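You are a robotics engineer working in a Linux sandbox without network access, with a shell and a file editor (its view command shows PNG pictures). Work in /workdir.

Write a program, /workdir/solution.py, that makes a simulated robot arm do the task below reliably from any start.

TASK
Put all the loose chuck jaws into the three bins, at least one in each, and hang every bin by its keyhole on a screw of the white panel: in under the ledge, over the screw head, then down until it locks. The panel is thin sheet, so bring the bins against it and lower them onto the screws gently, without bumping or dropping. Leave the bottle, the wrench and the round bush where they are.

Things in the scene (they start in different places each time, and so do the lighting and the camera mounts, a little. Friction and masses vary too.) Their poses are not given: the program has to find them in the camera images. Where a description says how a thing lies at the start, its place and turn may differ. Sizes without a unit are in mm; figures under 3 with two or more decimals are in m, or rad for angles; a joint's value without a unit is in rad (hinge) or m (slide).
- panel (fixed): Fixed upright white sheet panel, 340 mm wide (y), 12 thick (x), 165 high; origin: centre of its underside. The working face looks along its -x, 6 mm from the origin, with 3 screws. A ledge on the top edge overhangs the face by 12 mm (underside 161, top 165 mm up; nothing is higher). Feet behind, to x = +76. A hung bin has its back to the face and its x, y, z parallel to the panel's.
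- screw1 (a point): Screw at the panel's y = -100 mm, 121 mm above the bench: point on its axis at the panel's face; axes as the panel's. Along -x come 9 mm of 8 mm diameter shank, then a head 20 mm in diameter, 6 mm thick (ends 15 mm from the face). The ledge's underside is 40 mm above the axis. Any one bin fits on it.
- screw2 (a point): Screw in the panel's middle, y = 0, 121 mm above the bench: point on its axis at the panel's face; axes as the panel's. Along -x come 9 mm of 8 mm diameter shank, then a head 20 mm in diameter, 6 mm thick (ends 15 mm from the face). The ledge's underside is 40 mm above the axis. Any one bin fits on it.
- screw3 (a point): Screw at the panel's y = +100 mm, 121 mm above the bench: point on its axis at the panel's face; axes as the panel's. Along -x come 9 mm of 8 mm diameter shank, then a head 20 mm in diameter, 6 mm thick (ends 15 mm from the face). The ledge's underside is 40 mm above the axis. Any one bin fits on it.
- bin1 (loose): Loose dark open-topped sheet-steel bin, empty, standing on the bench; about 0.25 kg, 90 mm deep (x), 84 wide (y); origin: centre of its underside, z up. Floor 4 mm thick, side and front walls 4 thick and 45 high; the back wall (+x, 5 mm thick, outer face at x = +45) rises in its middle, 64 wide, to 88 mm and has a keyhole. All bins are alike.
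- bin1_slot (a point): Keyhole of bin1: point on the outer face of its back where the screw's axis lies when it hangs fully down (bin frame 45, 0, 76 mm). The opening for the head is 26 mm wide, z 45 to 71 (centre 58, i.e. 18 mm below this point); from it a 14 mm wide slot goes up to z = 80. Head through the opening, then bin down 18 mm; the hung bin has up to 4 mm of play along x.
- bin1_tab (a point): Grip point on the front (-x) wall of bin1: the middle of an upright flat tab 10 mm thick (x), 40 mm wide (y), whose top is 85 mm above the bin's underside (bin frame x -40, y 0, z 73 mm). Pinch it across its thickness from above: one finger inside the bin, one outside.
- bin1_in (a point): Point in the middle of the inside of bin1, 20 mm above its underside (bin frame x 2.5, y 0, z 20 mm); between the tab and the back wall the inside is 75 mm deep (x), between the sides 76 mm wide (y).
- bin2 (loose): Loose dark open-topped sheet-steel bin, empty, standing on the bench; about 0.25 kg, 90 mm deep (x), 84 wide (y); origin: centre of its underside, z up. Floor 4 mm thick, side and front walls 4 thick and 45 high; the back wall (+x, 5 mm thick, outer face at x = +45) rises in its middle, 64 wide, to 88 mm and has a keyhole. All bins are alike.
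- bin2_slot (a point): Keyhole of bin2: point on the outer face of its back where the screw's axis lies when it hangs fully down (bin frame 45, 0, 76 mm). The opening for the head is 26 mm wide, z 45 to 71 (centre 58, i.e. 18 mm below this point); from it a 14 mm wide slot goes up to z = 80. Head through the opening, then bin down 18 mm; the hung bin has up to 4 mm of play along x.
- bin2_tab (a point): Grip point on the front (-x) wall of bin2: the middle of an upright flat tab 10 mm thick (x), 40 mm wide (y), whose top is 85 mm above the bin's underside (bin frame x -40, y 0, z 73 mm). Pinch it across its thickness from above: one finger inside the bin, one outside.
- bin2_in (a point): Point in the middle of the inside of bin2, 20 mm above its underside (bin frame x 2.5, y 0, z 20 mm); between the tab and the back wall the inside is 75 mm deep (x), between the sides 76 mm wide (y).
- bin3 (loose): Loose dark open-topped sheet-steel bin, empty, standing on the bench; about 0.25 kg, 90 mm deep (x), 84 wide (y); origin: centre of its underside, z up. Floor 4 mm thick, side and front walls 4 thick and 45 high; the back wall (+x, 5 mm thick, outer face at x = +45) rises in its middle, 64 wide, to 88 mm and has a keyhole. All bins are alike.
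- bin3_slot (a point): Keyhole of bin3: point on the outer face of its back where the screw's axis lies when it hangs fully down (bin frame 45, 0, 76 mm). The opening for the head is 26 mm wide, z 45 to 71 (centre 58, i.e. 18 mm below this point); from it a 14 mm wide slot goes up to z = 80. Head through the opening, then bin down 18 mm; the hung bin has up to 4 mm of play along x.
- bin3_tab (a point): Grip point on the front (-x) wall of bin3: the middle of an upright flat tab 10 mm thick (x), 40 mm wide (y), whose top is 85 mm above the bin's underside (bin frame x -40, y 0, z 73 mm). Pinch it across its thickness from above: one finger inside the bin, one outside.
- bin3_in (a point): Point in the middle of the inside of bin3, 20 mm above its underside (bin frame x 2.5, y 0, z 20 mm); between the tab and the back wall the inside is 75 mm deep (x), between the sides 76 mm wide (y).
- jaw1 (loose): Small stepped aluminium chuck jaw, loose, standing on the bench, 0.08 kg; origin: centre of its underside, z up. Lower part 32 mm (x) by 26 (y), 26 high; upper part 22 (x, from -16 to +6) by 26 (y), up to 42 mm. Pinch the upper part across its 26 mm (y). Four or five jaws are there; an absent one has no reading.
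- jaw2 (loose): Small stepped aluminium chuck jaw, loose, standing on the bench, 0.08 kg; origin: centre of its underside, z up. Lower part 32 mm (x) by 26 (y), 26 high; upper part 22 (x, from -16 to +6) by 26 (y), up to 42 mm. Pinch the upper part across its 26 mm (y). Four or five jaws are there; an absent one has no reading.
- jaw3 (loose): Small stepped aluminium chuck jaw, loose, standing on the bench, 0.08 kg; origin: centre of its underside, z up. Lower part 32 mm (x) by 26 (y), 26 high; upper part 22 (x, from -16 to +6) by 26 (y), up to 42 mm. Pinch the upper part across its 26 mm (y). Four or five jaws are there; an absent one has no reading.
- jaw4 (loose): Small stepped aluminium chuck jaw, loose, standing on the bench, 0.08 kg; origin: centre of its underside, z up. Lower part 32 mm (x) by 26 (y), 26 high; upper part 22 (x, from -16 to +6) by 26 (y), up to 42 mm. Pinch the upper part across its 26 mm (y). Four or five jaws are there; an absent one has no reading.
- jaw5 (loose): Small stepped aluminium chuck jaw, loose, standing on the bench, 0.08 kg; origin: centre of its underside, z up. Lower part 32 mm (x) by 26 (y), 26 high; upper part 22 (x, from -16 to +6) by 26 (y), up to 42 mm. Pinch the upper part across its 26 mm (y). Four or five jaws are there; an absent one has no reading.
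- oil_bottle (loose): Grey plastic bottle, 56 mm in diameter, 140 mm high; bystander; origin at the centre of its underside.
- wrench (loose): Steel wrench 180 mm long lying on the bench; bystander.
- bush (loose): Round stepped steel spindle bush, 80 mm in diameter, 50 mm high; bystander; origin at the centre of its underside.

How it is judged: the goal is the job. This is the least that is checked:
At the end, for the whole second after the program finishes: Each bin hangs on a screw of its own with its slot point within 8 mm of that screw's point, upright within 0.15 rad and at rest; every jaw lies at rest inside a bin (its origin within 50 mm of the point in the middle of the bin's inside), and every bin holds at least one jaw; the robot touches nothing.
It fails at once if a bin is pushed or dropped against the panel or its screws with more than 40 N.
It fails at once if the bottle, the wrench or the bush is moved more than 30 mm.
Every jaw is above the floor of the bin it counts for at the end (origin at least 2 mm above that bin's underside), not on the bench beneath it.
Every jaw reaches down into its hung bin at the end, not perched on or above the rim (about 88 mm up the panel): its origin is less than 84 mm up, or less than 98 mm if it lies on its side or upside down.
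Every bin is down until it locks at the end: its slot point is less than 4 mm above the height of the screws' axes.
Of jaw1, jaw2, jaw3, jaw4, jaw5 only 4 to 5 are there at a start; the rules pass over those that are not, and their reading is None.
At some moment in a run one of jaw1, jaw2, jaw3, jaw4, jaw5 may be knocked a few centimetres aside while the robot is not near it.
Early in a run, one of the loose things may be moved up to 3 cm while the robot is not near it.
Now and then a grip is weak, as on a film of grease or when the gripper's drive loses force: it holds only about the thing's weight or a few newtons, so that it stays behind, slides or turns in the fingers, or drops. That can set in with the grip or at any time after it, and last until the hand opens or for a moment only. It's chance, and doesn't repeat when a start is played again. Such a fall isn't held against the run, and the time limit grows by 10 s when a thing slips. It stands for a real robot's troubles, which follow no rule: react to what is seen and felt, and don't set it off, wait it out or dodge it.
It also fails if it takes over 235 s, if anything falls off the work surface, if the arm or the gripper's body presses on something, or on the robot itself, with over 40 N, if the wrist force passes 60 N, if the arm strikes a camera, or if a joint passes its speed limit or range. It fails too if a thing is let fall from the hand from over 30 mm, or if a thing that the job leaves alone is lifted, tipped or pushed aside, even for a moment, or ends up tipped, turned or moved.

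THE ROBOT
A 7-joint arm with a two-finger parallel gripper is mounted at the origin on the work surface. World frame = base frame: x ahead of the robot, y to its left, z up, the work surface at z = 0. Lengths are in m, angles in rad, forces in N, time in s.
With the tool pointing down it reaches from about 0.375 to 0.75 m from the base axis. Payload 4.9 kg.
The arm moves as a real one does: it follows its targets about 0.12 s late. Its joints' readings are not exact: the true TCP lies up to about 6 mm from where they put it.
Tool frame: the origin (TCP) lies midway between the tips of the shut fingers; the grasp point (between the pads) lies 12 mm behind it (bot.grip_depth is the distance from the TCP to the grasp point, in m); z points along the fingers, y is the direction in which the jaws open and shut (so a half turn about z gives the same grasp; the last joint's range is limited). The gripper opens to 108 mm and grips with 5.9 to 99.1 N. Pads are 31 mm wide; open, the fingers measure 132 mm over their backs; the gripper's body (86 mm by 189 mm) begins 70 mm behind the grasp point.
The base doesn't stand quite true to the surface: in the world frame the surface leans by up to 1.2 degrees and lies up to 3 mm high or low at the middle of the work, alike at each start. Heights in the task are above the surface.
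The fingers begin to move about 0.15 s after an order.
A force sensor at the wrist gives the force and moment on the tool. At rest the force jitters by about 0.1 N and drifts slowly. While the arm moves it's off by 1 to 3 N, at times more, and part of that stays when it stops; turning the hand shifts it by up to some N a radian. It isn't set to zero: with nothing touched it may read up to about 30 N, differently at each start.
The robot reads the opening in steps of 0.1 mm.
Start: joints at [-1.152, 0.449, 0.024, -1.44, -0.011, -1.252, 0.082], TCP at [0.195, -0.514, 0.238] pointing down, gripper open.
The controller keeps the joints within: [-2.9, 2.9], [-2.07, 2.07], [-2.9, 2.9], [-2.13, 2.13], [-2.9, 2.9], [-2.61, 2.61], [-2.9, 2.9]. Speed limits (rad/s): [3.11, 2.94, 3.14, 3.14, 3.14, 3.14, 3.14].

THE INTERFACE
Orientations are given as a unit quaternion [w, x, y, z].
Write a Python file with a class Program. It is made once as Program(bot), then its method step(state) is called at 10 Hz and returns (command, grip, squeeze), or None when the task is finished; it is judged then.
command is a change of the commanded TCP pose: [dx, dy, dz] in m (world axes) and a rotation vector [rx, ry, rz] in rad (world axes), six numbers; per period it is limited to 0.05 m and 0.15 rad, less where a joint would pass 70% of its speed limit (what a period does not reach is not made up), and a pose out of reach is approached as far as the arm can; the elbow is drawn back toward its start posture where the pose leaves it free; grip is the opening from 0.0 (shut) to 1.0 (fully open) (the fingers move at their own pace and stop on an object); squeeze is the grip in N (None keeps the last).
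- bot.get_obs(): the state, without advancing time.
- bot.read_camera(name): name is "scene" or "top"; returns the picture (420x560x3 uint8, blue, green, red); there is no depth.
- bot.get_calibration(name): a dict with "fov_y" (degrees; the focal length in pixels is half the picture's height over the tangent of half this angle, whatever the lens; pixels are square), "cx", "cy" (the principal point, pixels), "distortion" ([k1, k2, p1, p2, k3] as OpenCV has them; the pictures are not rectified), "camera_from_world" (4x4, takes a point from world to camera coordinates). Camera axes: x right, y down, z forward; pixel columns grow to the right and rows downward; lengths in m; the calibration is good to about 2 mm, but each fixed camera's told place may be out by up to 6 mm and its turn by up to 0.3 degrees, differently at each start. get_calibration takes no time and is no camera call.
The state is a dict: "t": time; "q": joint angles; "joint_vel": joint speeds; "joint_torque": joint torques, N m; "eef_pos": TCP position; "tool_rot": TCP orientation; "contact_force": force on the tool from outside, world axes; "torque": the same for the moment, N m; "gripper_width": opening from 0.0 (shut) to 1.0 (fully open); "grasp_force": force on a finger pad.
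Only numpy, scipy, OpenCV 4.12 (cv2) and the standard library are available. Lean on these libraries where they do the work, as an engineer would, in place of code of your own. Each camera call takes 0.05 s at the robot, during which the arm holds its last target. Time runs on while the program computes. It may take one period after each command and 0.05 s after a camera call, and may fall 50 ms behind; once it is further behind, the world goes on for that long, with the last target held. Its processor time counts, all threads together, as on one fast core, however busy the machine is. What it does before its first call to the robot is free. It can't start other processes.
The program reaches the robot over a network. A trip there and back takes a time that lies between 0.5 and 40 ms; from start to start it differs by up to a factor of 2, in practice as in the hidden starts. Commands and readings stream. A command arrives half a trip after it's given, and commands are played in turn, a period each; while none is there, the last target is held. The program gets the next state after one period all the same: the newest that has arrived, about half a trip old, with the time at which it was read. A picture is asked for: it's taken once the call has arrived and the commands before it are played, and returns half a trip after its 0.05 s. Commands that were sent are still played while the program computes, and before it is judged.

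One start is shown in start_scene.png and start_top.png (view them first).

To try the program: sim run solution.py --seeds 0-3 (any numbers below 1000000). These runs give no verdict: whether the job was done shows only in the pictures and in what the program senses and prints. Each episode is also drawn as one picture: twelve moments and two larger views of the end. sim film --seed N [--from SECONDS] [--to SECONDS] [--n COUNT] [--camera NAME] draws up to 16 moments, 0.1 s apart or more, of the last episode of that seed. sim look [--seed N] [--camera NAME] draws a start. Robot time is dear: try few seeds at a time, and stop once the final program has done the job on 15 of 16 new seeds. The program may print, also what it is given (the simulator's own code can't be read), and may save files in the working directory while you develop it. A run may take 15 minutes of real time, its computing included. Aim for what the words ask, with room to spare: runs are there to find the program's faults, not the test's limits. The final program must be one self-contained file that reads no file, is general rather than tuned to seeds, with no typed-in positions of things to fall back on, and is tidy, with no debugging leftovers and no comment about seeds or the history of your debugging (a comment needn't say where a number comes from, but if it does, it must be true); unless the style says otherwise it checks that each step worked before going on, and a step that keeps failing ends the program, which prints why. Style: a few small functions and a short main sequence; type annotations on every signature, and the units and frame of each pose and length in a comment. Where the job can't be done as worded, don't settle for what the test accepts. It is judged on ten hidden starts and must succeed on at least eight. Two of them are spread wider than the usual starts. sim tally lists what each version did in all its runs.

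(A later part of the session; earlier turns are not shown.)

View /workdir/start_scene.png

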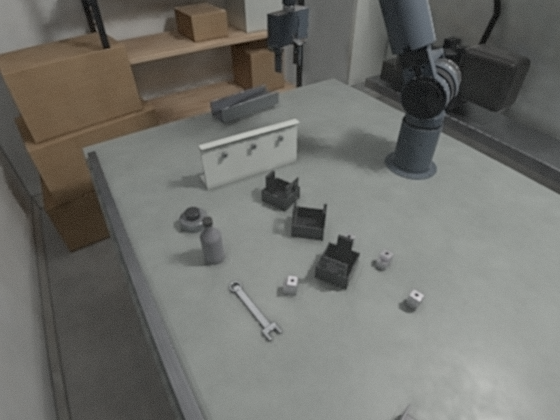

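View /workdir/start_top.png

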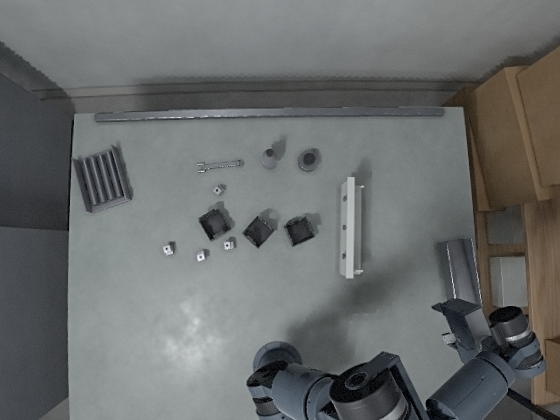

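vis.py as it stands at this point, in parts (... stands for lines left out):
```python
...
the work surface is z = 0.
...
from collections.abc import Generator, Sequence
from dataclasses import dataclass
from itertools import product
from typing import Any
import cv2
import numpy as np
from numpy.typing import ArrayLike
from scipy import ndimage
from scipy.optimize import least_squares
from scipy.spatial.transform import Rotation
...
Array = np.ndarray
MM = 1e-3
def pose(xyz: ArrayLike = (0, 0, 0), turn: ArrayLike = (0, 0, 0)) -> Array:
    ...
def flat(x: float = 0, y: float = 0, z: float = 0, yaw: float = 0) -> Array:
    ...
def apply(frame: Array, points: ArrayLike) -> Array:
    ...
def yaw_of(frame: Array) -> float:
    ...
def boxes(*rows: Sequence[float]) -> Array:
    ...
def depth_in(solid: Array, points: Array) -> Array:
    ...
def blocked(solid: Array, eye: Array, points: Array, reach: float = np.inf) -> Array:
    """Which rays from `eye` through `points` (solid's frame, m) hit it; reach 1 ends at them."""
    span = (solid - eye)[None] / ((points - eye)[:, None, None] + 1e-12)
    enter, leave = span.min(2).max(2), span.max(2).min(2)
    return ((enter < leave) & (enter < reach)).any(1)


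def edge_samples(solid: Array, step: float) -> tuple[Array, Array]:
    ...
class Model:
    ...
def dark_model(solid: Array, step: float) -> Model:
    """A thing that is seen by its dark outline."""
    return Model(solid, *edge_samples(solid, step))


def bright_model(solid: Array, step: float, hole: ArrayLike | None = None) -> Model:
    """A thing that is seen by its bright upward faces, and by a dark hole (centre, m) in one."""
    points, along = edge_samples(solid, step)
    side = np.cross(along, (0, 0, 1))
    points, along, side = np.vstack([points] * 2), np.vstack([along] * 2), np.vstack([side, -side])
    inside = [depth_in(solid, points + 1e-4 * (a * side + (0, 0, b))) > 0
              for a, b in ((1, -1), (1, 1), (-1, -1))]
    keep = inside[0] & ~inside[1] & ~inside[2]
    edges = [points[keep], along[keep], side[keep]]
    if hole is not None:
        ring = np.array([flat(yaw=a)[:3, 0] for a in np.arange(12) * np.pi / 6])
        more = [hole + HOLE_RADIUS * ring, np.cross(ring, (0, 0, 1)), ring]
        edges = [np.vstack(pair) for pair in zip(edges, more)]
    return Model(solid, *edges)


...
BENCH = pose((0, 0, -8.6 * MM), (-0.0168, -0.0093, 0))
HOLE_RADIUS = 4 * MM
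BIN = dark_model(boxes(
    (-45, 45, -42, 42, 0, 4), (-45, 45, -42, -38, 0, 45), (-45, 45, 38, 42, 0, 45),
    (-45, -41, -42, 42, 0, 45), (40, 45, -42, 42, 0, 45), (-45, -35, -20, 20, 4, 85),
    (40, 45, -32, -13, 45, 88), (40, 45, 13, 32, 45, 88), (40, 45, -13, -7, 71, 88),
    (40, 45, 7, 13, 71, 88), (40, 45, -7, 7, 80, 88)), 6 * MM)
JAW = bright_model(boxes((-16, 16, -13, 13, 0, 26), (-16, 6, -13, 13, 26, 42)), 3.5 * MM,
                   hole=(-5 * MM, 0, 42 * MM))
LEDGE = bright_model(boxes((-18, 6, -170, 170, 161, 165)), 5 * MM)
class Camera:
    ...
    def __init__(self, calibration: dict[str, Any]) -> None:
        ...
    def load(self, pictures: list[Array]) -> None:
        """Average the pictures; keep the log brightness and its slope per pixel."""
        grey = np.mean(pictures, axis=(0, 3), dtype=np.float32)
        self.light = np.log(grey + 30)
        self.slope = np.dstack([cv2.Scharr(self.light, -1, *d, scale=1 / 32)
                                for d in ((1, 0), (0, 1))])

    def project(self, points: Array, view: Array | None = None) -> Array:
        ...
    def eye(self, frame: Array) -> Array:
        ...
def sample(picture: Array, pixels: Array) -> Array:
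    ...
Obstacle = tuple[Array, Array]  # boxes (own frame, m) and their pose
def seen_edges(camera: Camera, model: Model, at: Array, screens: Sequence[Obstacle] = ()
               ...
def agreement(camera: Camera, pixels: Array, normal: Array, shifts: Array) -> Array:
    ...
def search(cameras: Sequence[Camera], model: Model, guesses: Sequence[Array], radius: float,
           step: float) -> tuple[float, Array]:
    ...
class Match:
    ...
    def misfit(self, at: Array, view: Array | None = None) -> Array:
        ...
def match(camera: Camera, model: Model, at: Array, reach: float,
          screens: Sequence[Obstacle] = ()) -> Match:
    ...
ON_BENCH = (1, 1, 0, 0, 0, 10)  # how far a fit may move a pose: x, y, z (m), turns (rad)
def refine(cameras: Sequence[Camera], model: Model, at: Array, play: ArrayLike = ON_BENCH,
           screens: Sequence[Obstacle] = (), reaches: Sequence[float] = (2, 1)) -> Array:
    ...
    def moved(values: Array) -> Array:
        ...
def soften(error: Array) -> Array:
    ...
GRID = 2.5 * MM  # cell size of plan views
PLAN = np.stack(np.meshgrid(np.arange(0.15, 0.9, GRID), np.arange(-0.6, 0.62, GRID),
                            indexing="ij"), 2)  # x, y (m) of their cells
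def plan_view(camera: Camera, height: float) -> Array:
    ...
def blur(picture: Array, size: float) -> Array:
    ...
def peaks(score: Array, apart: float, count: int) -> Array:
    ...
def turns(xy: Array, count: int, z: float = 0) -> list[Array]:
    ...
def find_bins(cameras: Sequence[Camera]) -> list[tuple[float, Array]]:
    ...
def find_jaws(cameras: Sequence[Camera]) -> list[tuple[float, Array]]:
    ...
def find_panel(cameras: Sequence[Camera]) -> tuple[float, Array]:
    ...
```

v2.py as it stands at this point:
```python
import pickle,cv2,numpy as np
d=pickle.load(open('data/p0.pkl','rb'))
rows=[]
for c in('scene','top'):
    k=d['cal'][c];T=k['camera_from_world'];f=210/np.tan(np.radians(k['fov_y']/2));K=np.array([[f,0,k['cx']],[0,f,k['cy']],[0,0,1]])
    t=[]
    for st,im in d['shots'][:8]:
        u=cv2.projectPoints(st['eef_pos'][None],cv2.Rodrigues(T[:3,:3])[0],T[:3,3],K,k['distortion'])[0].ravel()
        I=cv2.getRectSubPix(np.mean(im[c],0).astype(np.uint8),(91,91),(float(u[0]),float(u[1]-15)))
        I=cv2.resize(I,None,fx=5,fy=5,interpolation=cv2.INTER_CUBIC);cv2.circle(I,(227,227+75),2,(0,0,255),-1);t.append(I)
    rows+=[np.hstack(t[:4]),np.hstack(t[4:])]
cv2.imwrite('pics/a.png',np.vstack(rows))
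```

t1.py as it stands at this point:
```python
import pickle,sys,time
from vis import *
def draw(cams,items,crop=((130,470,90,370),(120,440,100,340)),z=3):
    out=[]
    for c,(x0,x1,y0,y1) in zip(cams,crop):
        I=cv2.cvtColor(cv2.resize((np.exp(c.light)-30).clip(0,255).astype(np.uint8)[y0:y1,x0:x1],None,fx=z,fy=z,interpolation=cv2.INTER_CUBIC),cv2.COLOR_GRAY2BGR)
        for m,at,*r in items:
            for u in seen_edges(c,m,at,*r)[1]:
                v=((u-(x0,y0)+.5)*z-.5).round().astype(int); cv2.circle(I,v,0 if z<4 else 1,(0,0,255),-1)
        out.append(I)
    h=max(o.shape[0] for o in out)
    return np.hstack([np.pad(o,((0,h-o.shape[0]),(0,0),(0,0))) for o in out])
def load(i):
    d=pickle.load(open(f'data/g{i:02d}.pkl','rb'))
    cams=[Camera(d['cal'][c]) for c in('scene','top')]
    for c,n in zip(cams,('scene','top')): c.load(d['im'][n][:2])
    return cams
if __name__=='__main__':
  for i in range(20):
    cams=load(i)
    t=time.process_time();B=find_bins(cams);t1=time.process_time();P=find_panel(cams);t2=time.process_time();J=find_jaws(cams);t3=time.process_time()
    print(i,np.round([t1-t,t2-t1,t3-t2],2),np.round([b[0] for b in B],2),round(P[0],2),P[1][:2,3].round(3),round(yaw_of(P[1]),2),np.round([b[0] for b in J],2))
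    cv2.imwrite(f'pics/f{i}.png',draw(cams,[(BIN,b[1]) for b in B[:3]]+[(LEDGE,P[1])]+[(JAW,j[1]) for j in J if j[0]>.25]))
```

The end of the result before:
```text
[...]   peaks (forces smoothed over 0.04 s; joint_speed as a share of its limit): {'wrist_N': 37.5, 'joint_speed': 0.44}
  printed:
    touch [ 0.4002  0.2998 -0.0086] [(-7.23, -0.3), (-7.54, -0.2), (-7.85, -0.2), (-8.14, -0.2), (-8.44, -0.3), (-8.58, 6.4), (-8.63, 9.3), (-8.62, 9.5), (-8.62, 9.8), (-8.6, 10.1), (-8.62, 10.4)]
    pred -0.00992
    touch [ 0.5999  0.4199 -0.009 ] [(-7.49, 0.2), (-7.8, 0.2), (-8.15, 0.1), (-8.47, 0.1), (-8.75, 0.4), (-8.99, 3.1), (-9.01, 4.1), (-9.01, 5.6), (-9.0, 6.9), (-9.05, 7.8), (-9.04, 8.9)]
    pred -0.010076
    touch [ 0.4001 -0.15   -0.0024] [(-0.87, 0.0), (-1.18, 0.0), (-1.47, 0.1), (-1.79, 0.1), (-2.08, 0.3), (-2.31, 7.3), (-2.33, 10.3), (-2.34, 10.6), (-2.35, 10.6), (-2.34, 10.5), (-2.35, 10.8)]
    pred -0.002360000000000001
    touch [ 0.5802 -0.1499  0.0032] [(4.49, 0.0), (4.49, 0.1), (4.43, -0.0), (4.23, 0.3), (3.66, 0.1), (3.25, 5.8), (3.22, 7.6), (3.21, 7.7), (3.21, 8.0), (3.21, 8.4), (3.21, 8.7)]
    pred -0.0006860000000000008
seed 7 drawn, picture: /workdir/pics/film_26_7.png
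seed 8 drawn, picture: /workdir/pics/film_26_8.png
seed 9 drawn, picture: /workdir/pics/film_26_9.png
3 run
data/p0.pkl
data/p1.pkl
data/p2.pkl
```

```bash
cd /workdir; python3 - <<'E'
import numpy as np
P=np.array([(.2,.4,-13.6),(.55,.42,-10.7),(.36,-.1,-3.6),(.4,.3,-8.55),(.6,.42,-8.95),(.4,-.15,-2.25),(.58,-.15,-1),(.7,-.2,.7)])
A=np.c_[np.ones(8),P[:,:2]];c=np.linalg.lstsq(A,P[:,2])[0];print(c,A@c-P[:,2])
s=open('vis.py').read()
s=s.replace('''    span = (solid - eye)[None] / ((points - eye)[:, None, None] + 1e-12)
    enter, leave = span.min(2).max(2), span.max(2).min(2)
    return ((enter < leave) & (enter < reach)).any(1)''','''    low, high = (solid - eye).transpose(1, 2, 0)[..., None] / ((points - eye).T[:, None] + 1e-12)
    enter, leave = np.minimum(low, high).max(0), np.maximum(low, high).min(0)
    return ((enter < leave) & (enter < reach)).any(0)''')
s=s.replace('''    return Model(solid, *edge_samples(solid, step))''','''    points, along = edge_samples(solid, step)
    u, v = np.roll(along, 1, 1), np.roll(along, 2, 1)
    filled = sum(depth_in(solid, points + 1e-4 * (a * u + b * v)) > 0
                 for a, b in product((-1, 1), repeat=2))
    return Model(solid, points[filled == 1], along[filled == 1])''')
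open('vis.py','w').write(s)
E
cat > t2.py <<'E'
from t1 import *
def tool(st): return np.linalg.inv(BENCH)@pose(st['eef_pos'],Rotation.from_quat(np.roll(st['tool_rot'],-1)).as_rotvec())
def fingers(w=15.5,t=12,g=54,L=45,tip=0): return dark_model(boxes((-w,w,g,g+t,-L,tip),(-w,w,-g-t,-g,-L,tip)),3*MM)
BODY=boxes((-30,30,-95,95,-200,-68))
def lock(c,m,at,scr):
    p,u,n=seen_edges(c,m,at,scr); sh=np.array(list(product(np.arange(-7,7.1,.5),repeat=2)))
    a=agreement(c,u,n,sh); return sh[a.argmax()],a.max()
if __name__=='__main__':
  for f in('p1','p2'):
    d=pickle.load(open(f'data/{f}.pkl','rb')); C=[];ims=[]
    for st,im in d['shots'][1:]:
        c=Camera(d['cal']['scene']);c.load(im['scene']);T=tool(st);sh,a=lock(c,fingers(),T,[(BODY,T)]);C.append((c,T,sh))
    def res(x,Ms): 
        V=C[0][0].view@pose(x[:3]*.004,x[3:6]*.003)
        return [m.misfit(T,V) for m,(c,T,_) in zip(Ms,C)]
    Ms=[]
    for c,T,sh in C:
        K=c.matrix.copy();c.matrix[:2,2]+=sh;Ms.append(match(c,fingers(),T,1.5,[(BODY,T)]));c.matrix=K
    x=least_squares(lambda x:np.r_[soften(np.concatenate(res(x,Ms)))*.3,x],np.zeros(6)).x;print(x)
    for (c,T,sh),m in zip(C,Ms):
        c.view=Camera(d['cal']['scene']).view@pose(x[:3]*.004,x[3:6]*.003)
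    for (c,T,sh),m in zip(C,Ms):
        e=m.misfit(T); s=least_squares(lambda s:soften(e+m.weight*(m.normal@s)),[0,0]).x
        print(T[:3,3].round(2),round(yaw_of(T),1),sh,len(e),s.round(2),np.median(e/m.weight).round(2))
        u=c.project(T[:3,3])[0].astype(int); ims.append(draw([c],[(fingers(),T,[(BODY,T)])],[(u[0]-36,u[0]+36,u[1]-36,u[1]+24)],6))
    ims.append(ims[0]*0);cv2.imwrite(f'pics/{f}.png',np.vstack([np.hstack(ims[i:i+4]) for i in(0,4,8)]))
E
python3 t2.py
```

View /workdir/pics/p1.png

```text
[ -8.59830094   9.34831187 -15.52520693] [ 0.66127867  0.72268368 -0.08038797 -0.96653827 -0.55990072 -0.28019515
  0.15250099  0.35055876]
[-0.58355389  0.01793813  1.86181042  0.17886033 -1.15286887 -1.18187762]
[ 0.42 -0.27  0.24] -0.3 [ 0. -3.] 55 [-0.34  0.56] -0.37
[ 0.42 -0.12  0.2 ] 0.4 [ 0.  -2.5] 85 [ 0.17 -0.58] 0.52
[ 0.6  -0.15  0.2 ] 0.4 [ 0. -3.] 85 [ 0.21 -0.31] 0.4
[ 0.7 -0.   0.2] 0.6 [ 0. -4.] 76 [ 0.27 -0.59] 0.51
[0.4  0.05 0.16] 0.7 [ 0.5 -3. ] 95 [0.11 0.31] 0.62
[0.6  0.25 0.17] 0.8 [ 0. -5.] 70 [-0.18 -0.22] 0.14
[0.6  0.25 0.17] -2.2 [ 0.  -5.5] 69 [-0.5  -2.14] 0.28
[0.4  0.25 0.15] 0.7 [ 1. -3.] 104 [-0.19  0.09] 0.52
[0.4  0.25 0.15] -0.6 [ 1.5 -3. ] 48 [1.05 0.09] 0.5
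[0.45 0.42 0.15] 0.4 [ 2.  -3.5] 74 [ 0.44 -0.08] 0.66
[0.25 0.4  0.15] 0.2 [ 3. -3.] 91 [ 0.98 -0.36] 0.58
[ 1.54971249  0.50062332  1.12721643 -1.13923248 -1.06622884 -1.79012457]
[ 0.42 -0.27  0.24] -0.3 [-1.5 -2. ] 72 [ 0.02 -0.09] 0.29
[ 0.42 -0.12  0.2 ] 0.4 [-2.  -0.5] 98 [-1.4   0.05] 0.68
[ 0.6  -0.15  0.2 ] 0.4 [-2.5 -1.5] 88 [-0.03 -0.45] 0.39
[ 0.7 -0.   0.2] 0.6 [-3.  -1.5] 82 [ 0.1  -1.38] 0.95
[0.4  0.05 0.16] 0.7 [-2.  -0.5] 101 [-1.2   0.06] 0.48
[0.6  0.25 0.17] 0.8 [-3.  1.] 65 [ 0.04 -0.19] 0.43
[0.6  0.25 0.17] -2.2 [-3.  1.] 68 [-0.37  0.08] 0.39
[0.4  0.25 0.15] 0.7 [-1.5  0. ] 83 [-0.33 -0.12] 0.57
[0.4  0.25 0.15] -0.6 [-1.5  0. ] 55 [0.9 0.2] 0.56
[0.45 0.42 0.15] 0.4 [-1.5  0.5] 80 [-0.07  0.07] 0.76
[0.25 0.4  0.15] 0.2 [-0.5  1. ] 116 [0.11 0.47] 0.2
```

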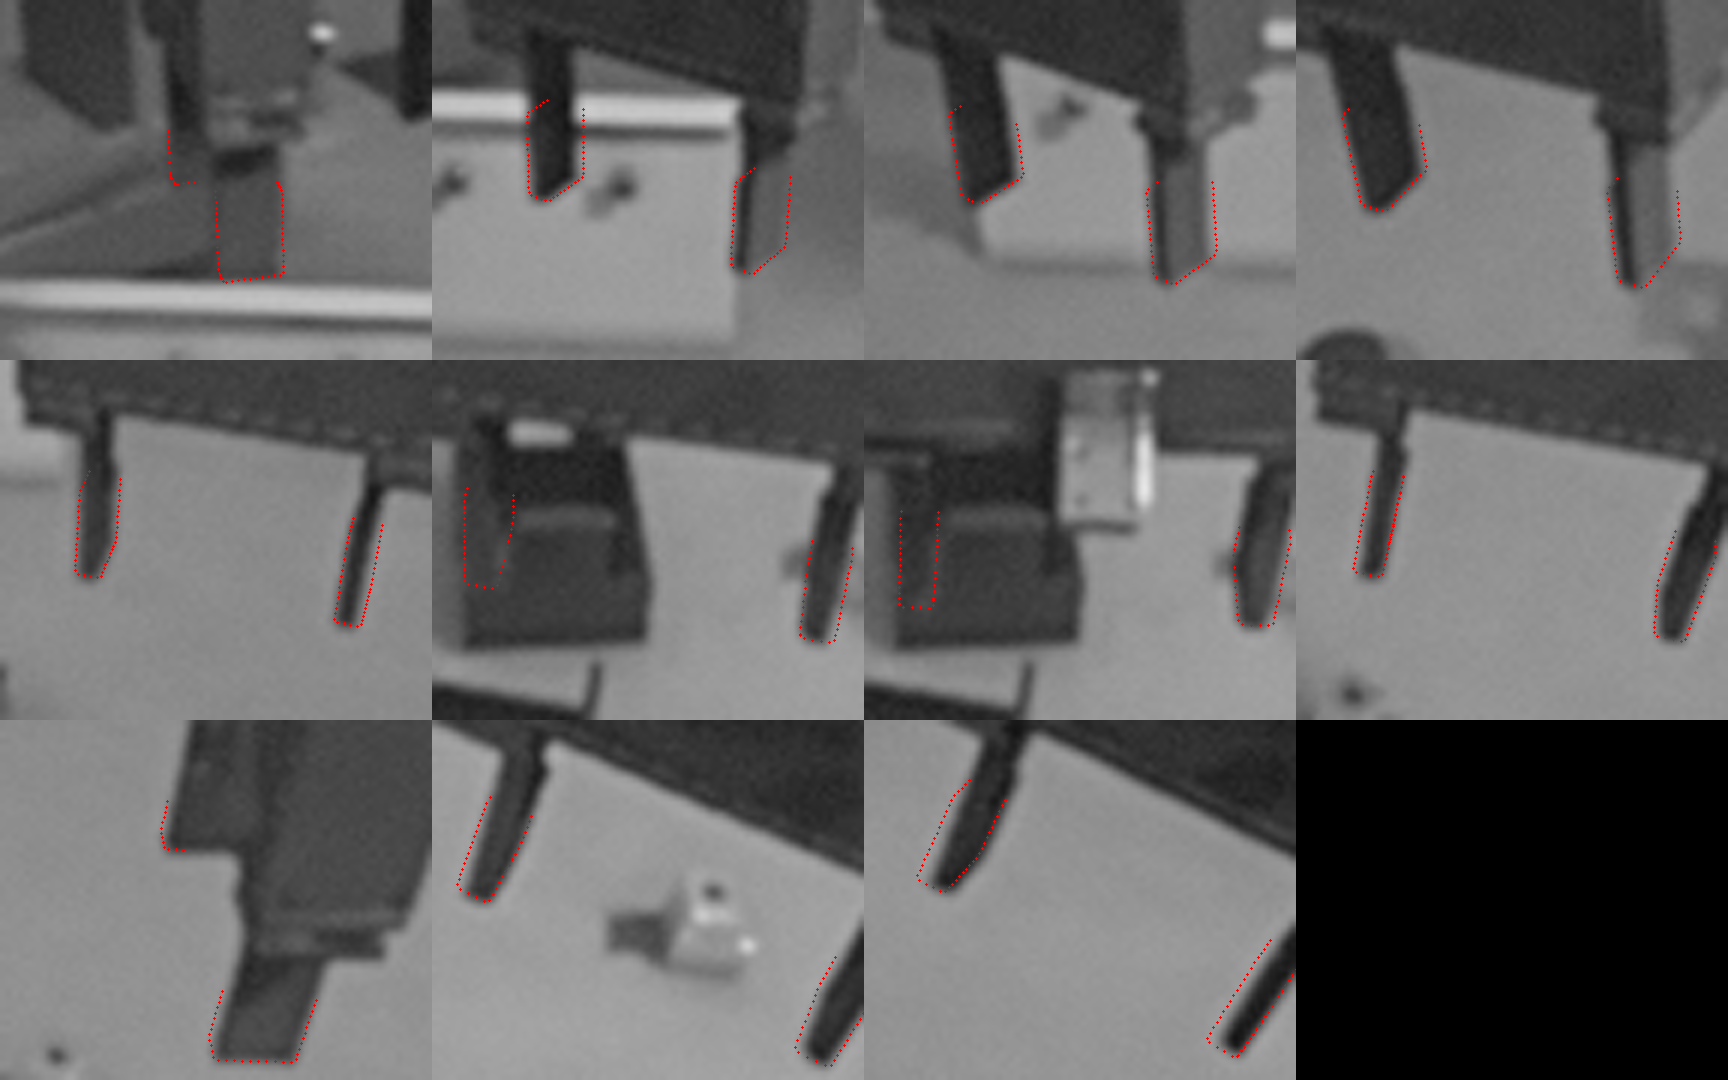

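```bash
cd /workdir; sed -i 's/self.light = np.log(grey + 30)/self.light = grey \/ 150/; s/^BENCH = .*/BENCH = pose((0, 0, -8.6 * MM), (-0.0155, -0.0093, 0))/' vis.py; sed -i 's/(np.exp(c.light)-30)/(c.light*150)/' t1.py
cat > t3.py <<'E'
from t2 import *
F=fingers(14.5,9,54,40)
data=[]
for f in('p1','p2'):
    d=pickle.load(open(f'data/{f}.pkl','rb')); C=[]
    for st,im in d['shots'][2:]:
        c=Camera(d['cal']['scene']);c.load(im['scene']);T=tool(st);sh,a=lock(c,F,T,[(BODY,T)])
        K=c.matrix.copy();c.matrix[:2,2]+=sh;m=match(c,F,T,1.5,[(BODY,T)]);c.matrix=K
        k=m.points[:,2]>-.039; m=Match(c,m.points[k],m.pixels[k],m.normal[k],m.weight[k]);C.append((c,T,m))
    data.append(C)
def res(x):
    out=[]
    for j,C in enumerate(data):
        V=C[0][0].view@pose(x[6*j:6*j+3]*.004,x[6*j+3:6*j+6]*.003)
        for c,T,m in C:
            p=m.points.copy();w,gi,go,tip,taper,taperw,ox,oy=x[12:]*MM
            p[:,0]+=np.sign(p[:,0])*(abs(p[:,0])>.0144)*(w+taperw*p[:,2]/-.04)+ox
            p[:,1]+=np.sign(p[:,1])*np.where(abs(p[:,1])>.0585,go+taper*p[:,2]/-.04,gi)+oy
            p[:,2]+=tip
            out.append(Match(c,p,m.pixels,m.normal,m.weight).misfit(T,V))
    return out
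x=least_squares(lambda x:np.r_[soften(np.concatenate(res(x)))*.3,x[:12],x[12:]*.2],np.zeros(20)).x;print(x.round(2))
ims=[]
for e,(c,T,m) in zip(res(x),data[0]+data[1]):
    s=least_squares(lambda s:soften(e+m.weight*(m.normal@s)),[0,0]).x
    print(T[:3,3].round(2),round(yaw_of(T),1),len(e),s.round(2),np.median(abs(e)).round(2))
H=dark_model(boxes((-27,27,-94.5,94.5,-160,-81.5),(-59,-27,-16,16,-150,-90)),4*MM)
for c,T,m in data[0][2:]:
    c.view=c.view@pose(x[:3]*.004,x[3:6]*.003)
    u=c.project(T[:3,3])[0].astype(int); ims.append(draw([c],[(H,T)],[(u[0]-60,u[0]+60,u[1]-90,u[1]+20)],4))
cv2.imwrite('pics/a.png',np.vstack([np.hstack(ims[i:i+4]) for i in(0,4)]))
E
python3 t3.py
```

View /workdir/pics/a.png

```text
[ 0.2   0.73  0.99  0.43 -0.29 -1.07  2.39  0.71 -0.12 -0.82 -0.75 -1.08
 -0.04  0.68  0.55 -5.65  1.51 -0.75 -1.24 -0.31]
[ 0.42 -0.12  0.2 ] 0.4 76 [-0.22 -0.04] 0.22
[ 0.6  -0.15  0.2 ] 0.4 72 [0.04 0.09] 0.14
[ 0.7 -0.   0.2] 0.6 67 [ 0.25 -0.07] 0.25
[0.4  0.05 0.16] 0.7 78 [-0.22  0.25] 0.18
[0.6  0.25 0.17] 0.8 49 [-0.23 -0.49] 0.38
[0.6  0.25 0.17] -2.2 52 [-0.04 -0.93] 0.31
[0.4  0.25 0.15] 0.7 86 [0.13 0.14] 0.16
[0.4  0.25 0.15] -0.6 43 [-0.13 -0.1 ] 0.15
[0.45 0.42 0.15] 0.4 64 [-0.01 -0.34] 0.19
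[0.25 0.4  0.15] 0.2 75 [ 0.57 -0.24] 0.34
[ 0.42 -0.12  0.2 ] 0.4 77 [-0.3   0.18] 0.28
[ 0.6  -0.15  0.2 ] 0.4 75 [ 0.12 -0.19] 0.15
[ 0.7 -0.   0.2] 0.6 72 [ 0.21 -0.61] 0.32
[0.4  0.05 0.16] 0.7 81 [-0.34  0.27] 0.34
[0.6  0.25 0.17] 0.8 59 [-0.1  -0.35] 0.25
[0.6  0.25 0.17] -2.2 57 [ 0.29 -0.86] 0.32
[0.4  0.25 0.15] 0.7 68 [0.02 0.44] 0.24
[0.4  0.25 0.15] -0.6 51 [-0.13  0.17] 0.16
[0.45 0.42 0.15] 0.4 69 [-0.14  0.15] 0.16
[0.25 0.4  0.15] 0.2 82 [0.01 0.88] 0.47
```

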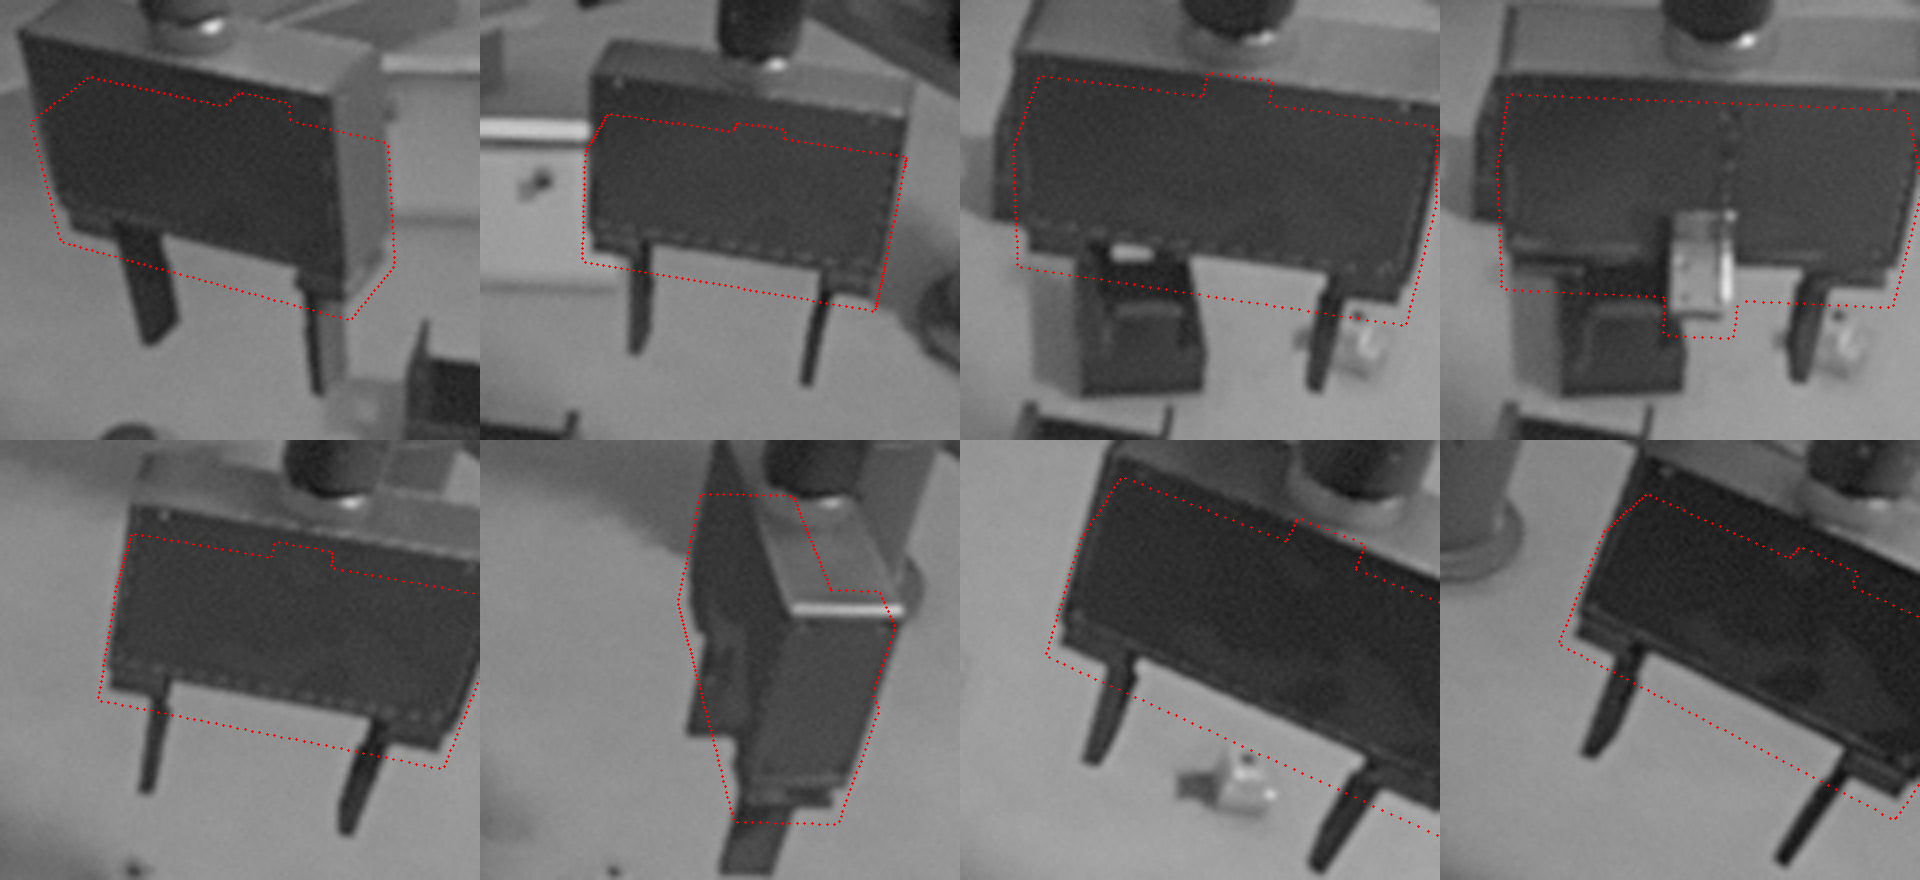

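```bash
cd /workdir; cat > t4.py <<'E'
from t1 import *
# bottle candidates: dark cap in both cameras
ims=[]
for i in range(20):
    cams=load(i)
    views=[np.log(plan_view(c,h*MM)+.2) for c,h in zip(cams,(133,138))]
    sp=[blur(v,14*MM)-blur(v,7*MM) for v in views]
    # ring minimum: surroundings brighter on nearly all sides
    def ring(v):
        b=blur(v,4*MM); r=[np.roll(b,np.round([8.5*np.cos(a),8.5*np.sin(a)]).astype(int),(0,1)) for a in np.arange(8)*np.pi/4]
        return np.sort(r,0)[1]-blur(v,6*MM)
    s=np.minimum(cv2.dilate(ring(views[0]),np.ones((7,7))),ring(views[1]))
    p=peaks(s,40*MM,3); sc=np.sort(s[s==ndimage.maximum_filter(s,33)])[::-1][:3]
    print(i,p.round(3).tolist(),sc.round(2))
E
python3 t4.py
```

```text
0 [[0.535, 0.132], [0.8, 0.022], [0.545, -0.048]] [0.24 0.2  0.16]
1 [[0.783, 0.035], [0.523, 0.265], [0.525, 0.267]] [0.16 0.13 0.13]
2 [[0.538, -0.308], [0.698, 0.597], [0.58, 0.252]] [0.2  0.19 0.15]
3 [[0.753, -0.013], [0.635, 0.067], [0.585, 0.14]] [0.19 0.16 0.16]
4 [[0.728, 0.615], [0.728, 0.617], [0.73, 0.615]] [0.3 0.3 0.3]
5 [[0.75, 0.042], [0.75, 0.045], [0.753, 0.042]] [0.21 0.21 0.21]
6 [[0.58, -0.068], [0.69, 0.567], [0.688, 0.562]] [0.2  0.19 0.19]
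7 [[0.185, -0.593], [0.75, 0.065], [0.613, 0.155]] [0.18 0.15 0.12]
8 [[0.758, 0.05], [0.233, -0.595], [0.233, -0.598]] [0.18 0.14 0.14]
9 [[0.558, -0.098], [0.8, 0.03], [0.79, 0.03]] [0.31 0.19 0.19]
10 [[0.475, -0.063], [0.723, 0.577], [0.75, 0.115]] [0.15 0.15 0.12]
11 [[0.738, 0.617], [0.738, 0.615], [0.74, 0.615]] [0.21 0.21 0.21]
12 [[0.718, 0.04], [0.178, -0.593], [0.175, -0.593]] [0.19 0.13 0.13]
13 [[0.735, 0.617], [0.18, -0.588], [0.18, -0.59]] [0.26 0.16 0.16]
14 [[0.473, -0.083], [0.528, 0.232], [0.18, -0.595]] [0.17 0.12 0.11]
15 [[0.558, 0.185], [0.603, 0.03], [0.603, 0.032]] [0.32 0.22 0.22]
16 [[0.765, -0.003], [0.173, -0.588], [0.173, -0.59]] [0.19 0.16 0.16]
17 [[0.705, 0.567], [0.525, 0.197], [0.628, 0.047]] [0.19 0.19 0.1 ]
18 [[0.8, 0.07], [0.518, 0.002], [0.585, 0.195]] [0.2  0.16 0.16]
19 [[0.173, -0.593], [0.6, 0.007], [0.698, 0.575]] [0.23 0.23 0.19]
```

```bash
cd /workdir; cat > t4.py <<'E'
from t1 import *
def round_boxes(r,z0,z1): return [(-r*np.cos(a),r*np.cos(a),-r*np.sin(a),r*np.sin(a),z0,z1) for a in (.3,np.pi/4,np.pi/2-.3)]
BOT=dark_model(boxes(*round_boxes(28,0,95),*round_boxes(21,95,108),*round_boxes(13,108,140)),5*MM)
CAP=dark_model(boxes(*round_boxes(13,122,140)),3*MM)
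ims=[]
for i in range(20):
    cams=load(i)
    views=[plan_view(c,135*MM) for c in cams]
    sp=[blur(v,16*MM)-blur(v,7*MM) for v in views]
    s=np.minimum(cv2.dilate(sp[0],np.ones((5,5))),sp[1])
    R=[]
    for xy in peaks(s,20*MM,40):
        a=search(cams,CAP,[flat(*xy)],9*MM,3*MM);b=search(cams,BOT,[a[1]],3*MM,3*MM); R.append((a[0]+b[0],a[0],b[0],a[1]))
    R.sort(key=lambda r:-r[0])
    print(i,[(np.round(r[:3],2).tolist(),r[3][:2,3].round(2).tolist()) for r in R[:3]])
    at=R[0][3]
    ims.append(np.hstack([draw([c],[(BOT,at)],[(u[0]-25,u[0]+25,u[1]-35,u[1]+35)],4) for c in cams for u in [c.project(apply(at,[0,0,.08]))[0].astype(int).clip(36,380)]]))
cv2.imwrite('pics/a.png',np.vstack([np.hstack(ims[i:i+4]) for i in range(0,20,4)]))
E
python3 t4.py
```

View /workdir/pics/a.png

```text
0 [([0.64, 0.34, 0.3], [0.79, 0.02]), ([0.63, 0.32, 0.3], [0.79, 0.02]), ([0.6, 0.28, 0.32], [0.79, 0.02])]
1 [([0.51, 0.3, 0.2], [0.79, 0.03]), ([0.43, 0.22, 0.2], [0.69, -0.04]), ([0.42, 0.23, 0.2], [0.69, -0.04])]
2 [([0.7, 0.41, 0.29], [0.78, 0.01]), ([0.59, 0.34, 0.25], [0.67, 0.17]), ([0.59, 0.27, 0.32], [0.61, -0.03])]
3 [([0.7, 0.46, 0.24], [0.75, -0.01]), ([0.57, 0.43, 0.14], [0.57, -0.03]), ([0.45, 0.3, 0.15], [0.5, -0.08])]
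4 [([0.69, 0.42, 0.26], [0.55, 0.0]), ([0.67, 0.36, 0.31], [0.74, 0.02]), ([0.67, 0.42, 0.25], [0.55, 0.0])]
5 [([0.75, 0.45, 0.3], [0.76, 0.04]), ([0.45, 0.2, 0.25], [0.56, 0.18]), ([0.42, 0.26, 0.17], [0.65, 0.01])]
6 [([0.95, 0.45, 0.5], [0.72, 0.06]), ([0.5, 0.27, 0.23], [0.59, -0.07]), ([0.5, 0.27, 0.23], [0.59, -0.07])]
7 [([0.82, 0.43, 0.39], [0.75, 0.06]), ([0.55, 0.31, 0.24], [0.59, 0.1]), ([0.4, 0.3, 0.11], [0.42, -0.12])]
8 [([0.71, 0.38, 0.33], [0.76, 0.05]), ([0.53, 0.29, 0.24], [0.67, -0.08]), ([0.51, 0.32, 0.19], [0.64, -0.06])]
9 [([0.66, 0.36, 0.3], [0.63, 0.01]), ([0.65, 0.36, 0.29], [0.63, 0.01]), ([0.58, 0.41, 0.17], [0.52, -0.06])]
10 [([0.45, 0.26, 0.19], [0.47, -0.05]), ([0.45, 0.22, 0.23], [0.71, -0.0]), ([0.45, 0.26, 0.18], [0.77, 0.06])]
11 [([0.93, 0.48, 0.46], [0.78, 0.06]), ([0.47, 0.27, 0.2], [0.52, 0.18]), ([0.46, 0.35, 0.11], [0.23, -0.6])]
12 [([0.64, 0.32, 0.32], [0.77, 0.12]), ([0.63, 0.32, 0.31], [0.77, 0.12]), ([0.48, 0.27, 0.2], [0.71, 0.08])]
13 [([0.66, 0.35, 0.31], [0.76, 0.04]), ([0.41, 0.32, 0.09], [0.37, -0.29]), ([0.4, 0.24, 0.16], [0.71, 0.58])]
14 [([0.87, 0.44, 0.44], [0.76, 0.05]), ([0.54, 0.32, 0.21], [0.68, 0.1]), ([0.52, 0.34, 0.17], [0.48, -0.07])]
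15 [([0.7, 0.32, 0.38], [0.74, 0.07]), ([0.47, 0.4, 0.07], [0.59, 0.28]), ([0.46, 0.4, 0.06], [0.59, 0.28])]
16 [([0.65, 0.33, 0.32], [0.77, -0.0]), ([0.49, 0.36, 0.13], [0.51, 0.07]), ([0.41, 0.3, 0.11], [0.59, -0.29])]
17 [([0.65, 0.27, 0.38], [0.76, 0.04]), ([0.56, 0.37, 0.19], [0.63, 0.04]), ([0.55, 0.36, 0.19], [0.63, 0.04])]
18 [([0.66, 0.46, 0.2], [0.8, 0.07]), ([0.44, 0.27, 0.18], [0.51, 0.0]), ([0.43, 0.26, 0.17], [0.63, 0.09])]
19 [([0.67, 0.25, 0.42], [0.76, 0.07]), ([0.5, 0.3, 0.2], [0.69, 0.2]), ([0.45, 0.19, 0.26], [0.61, 0.02])]
```

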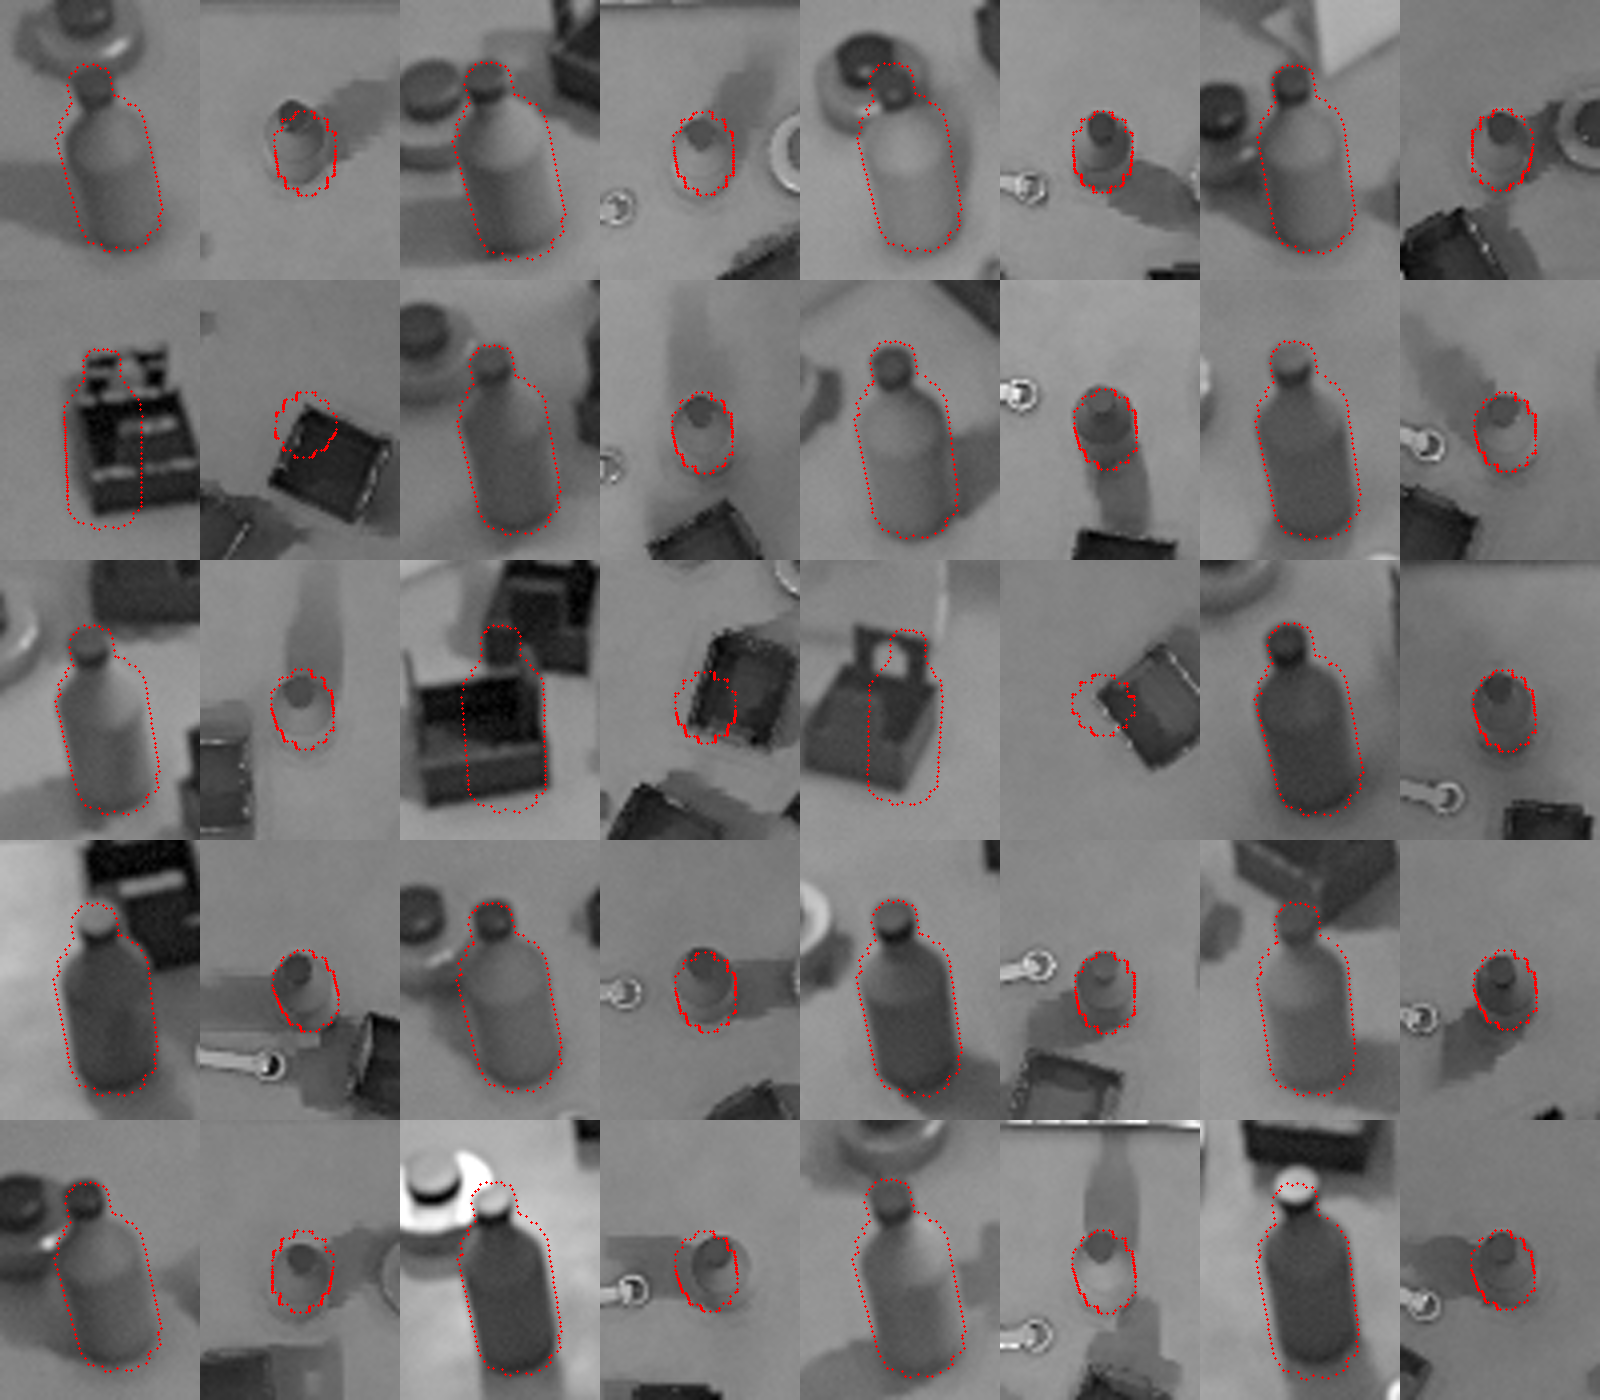

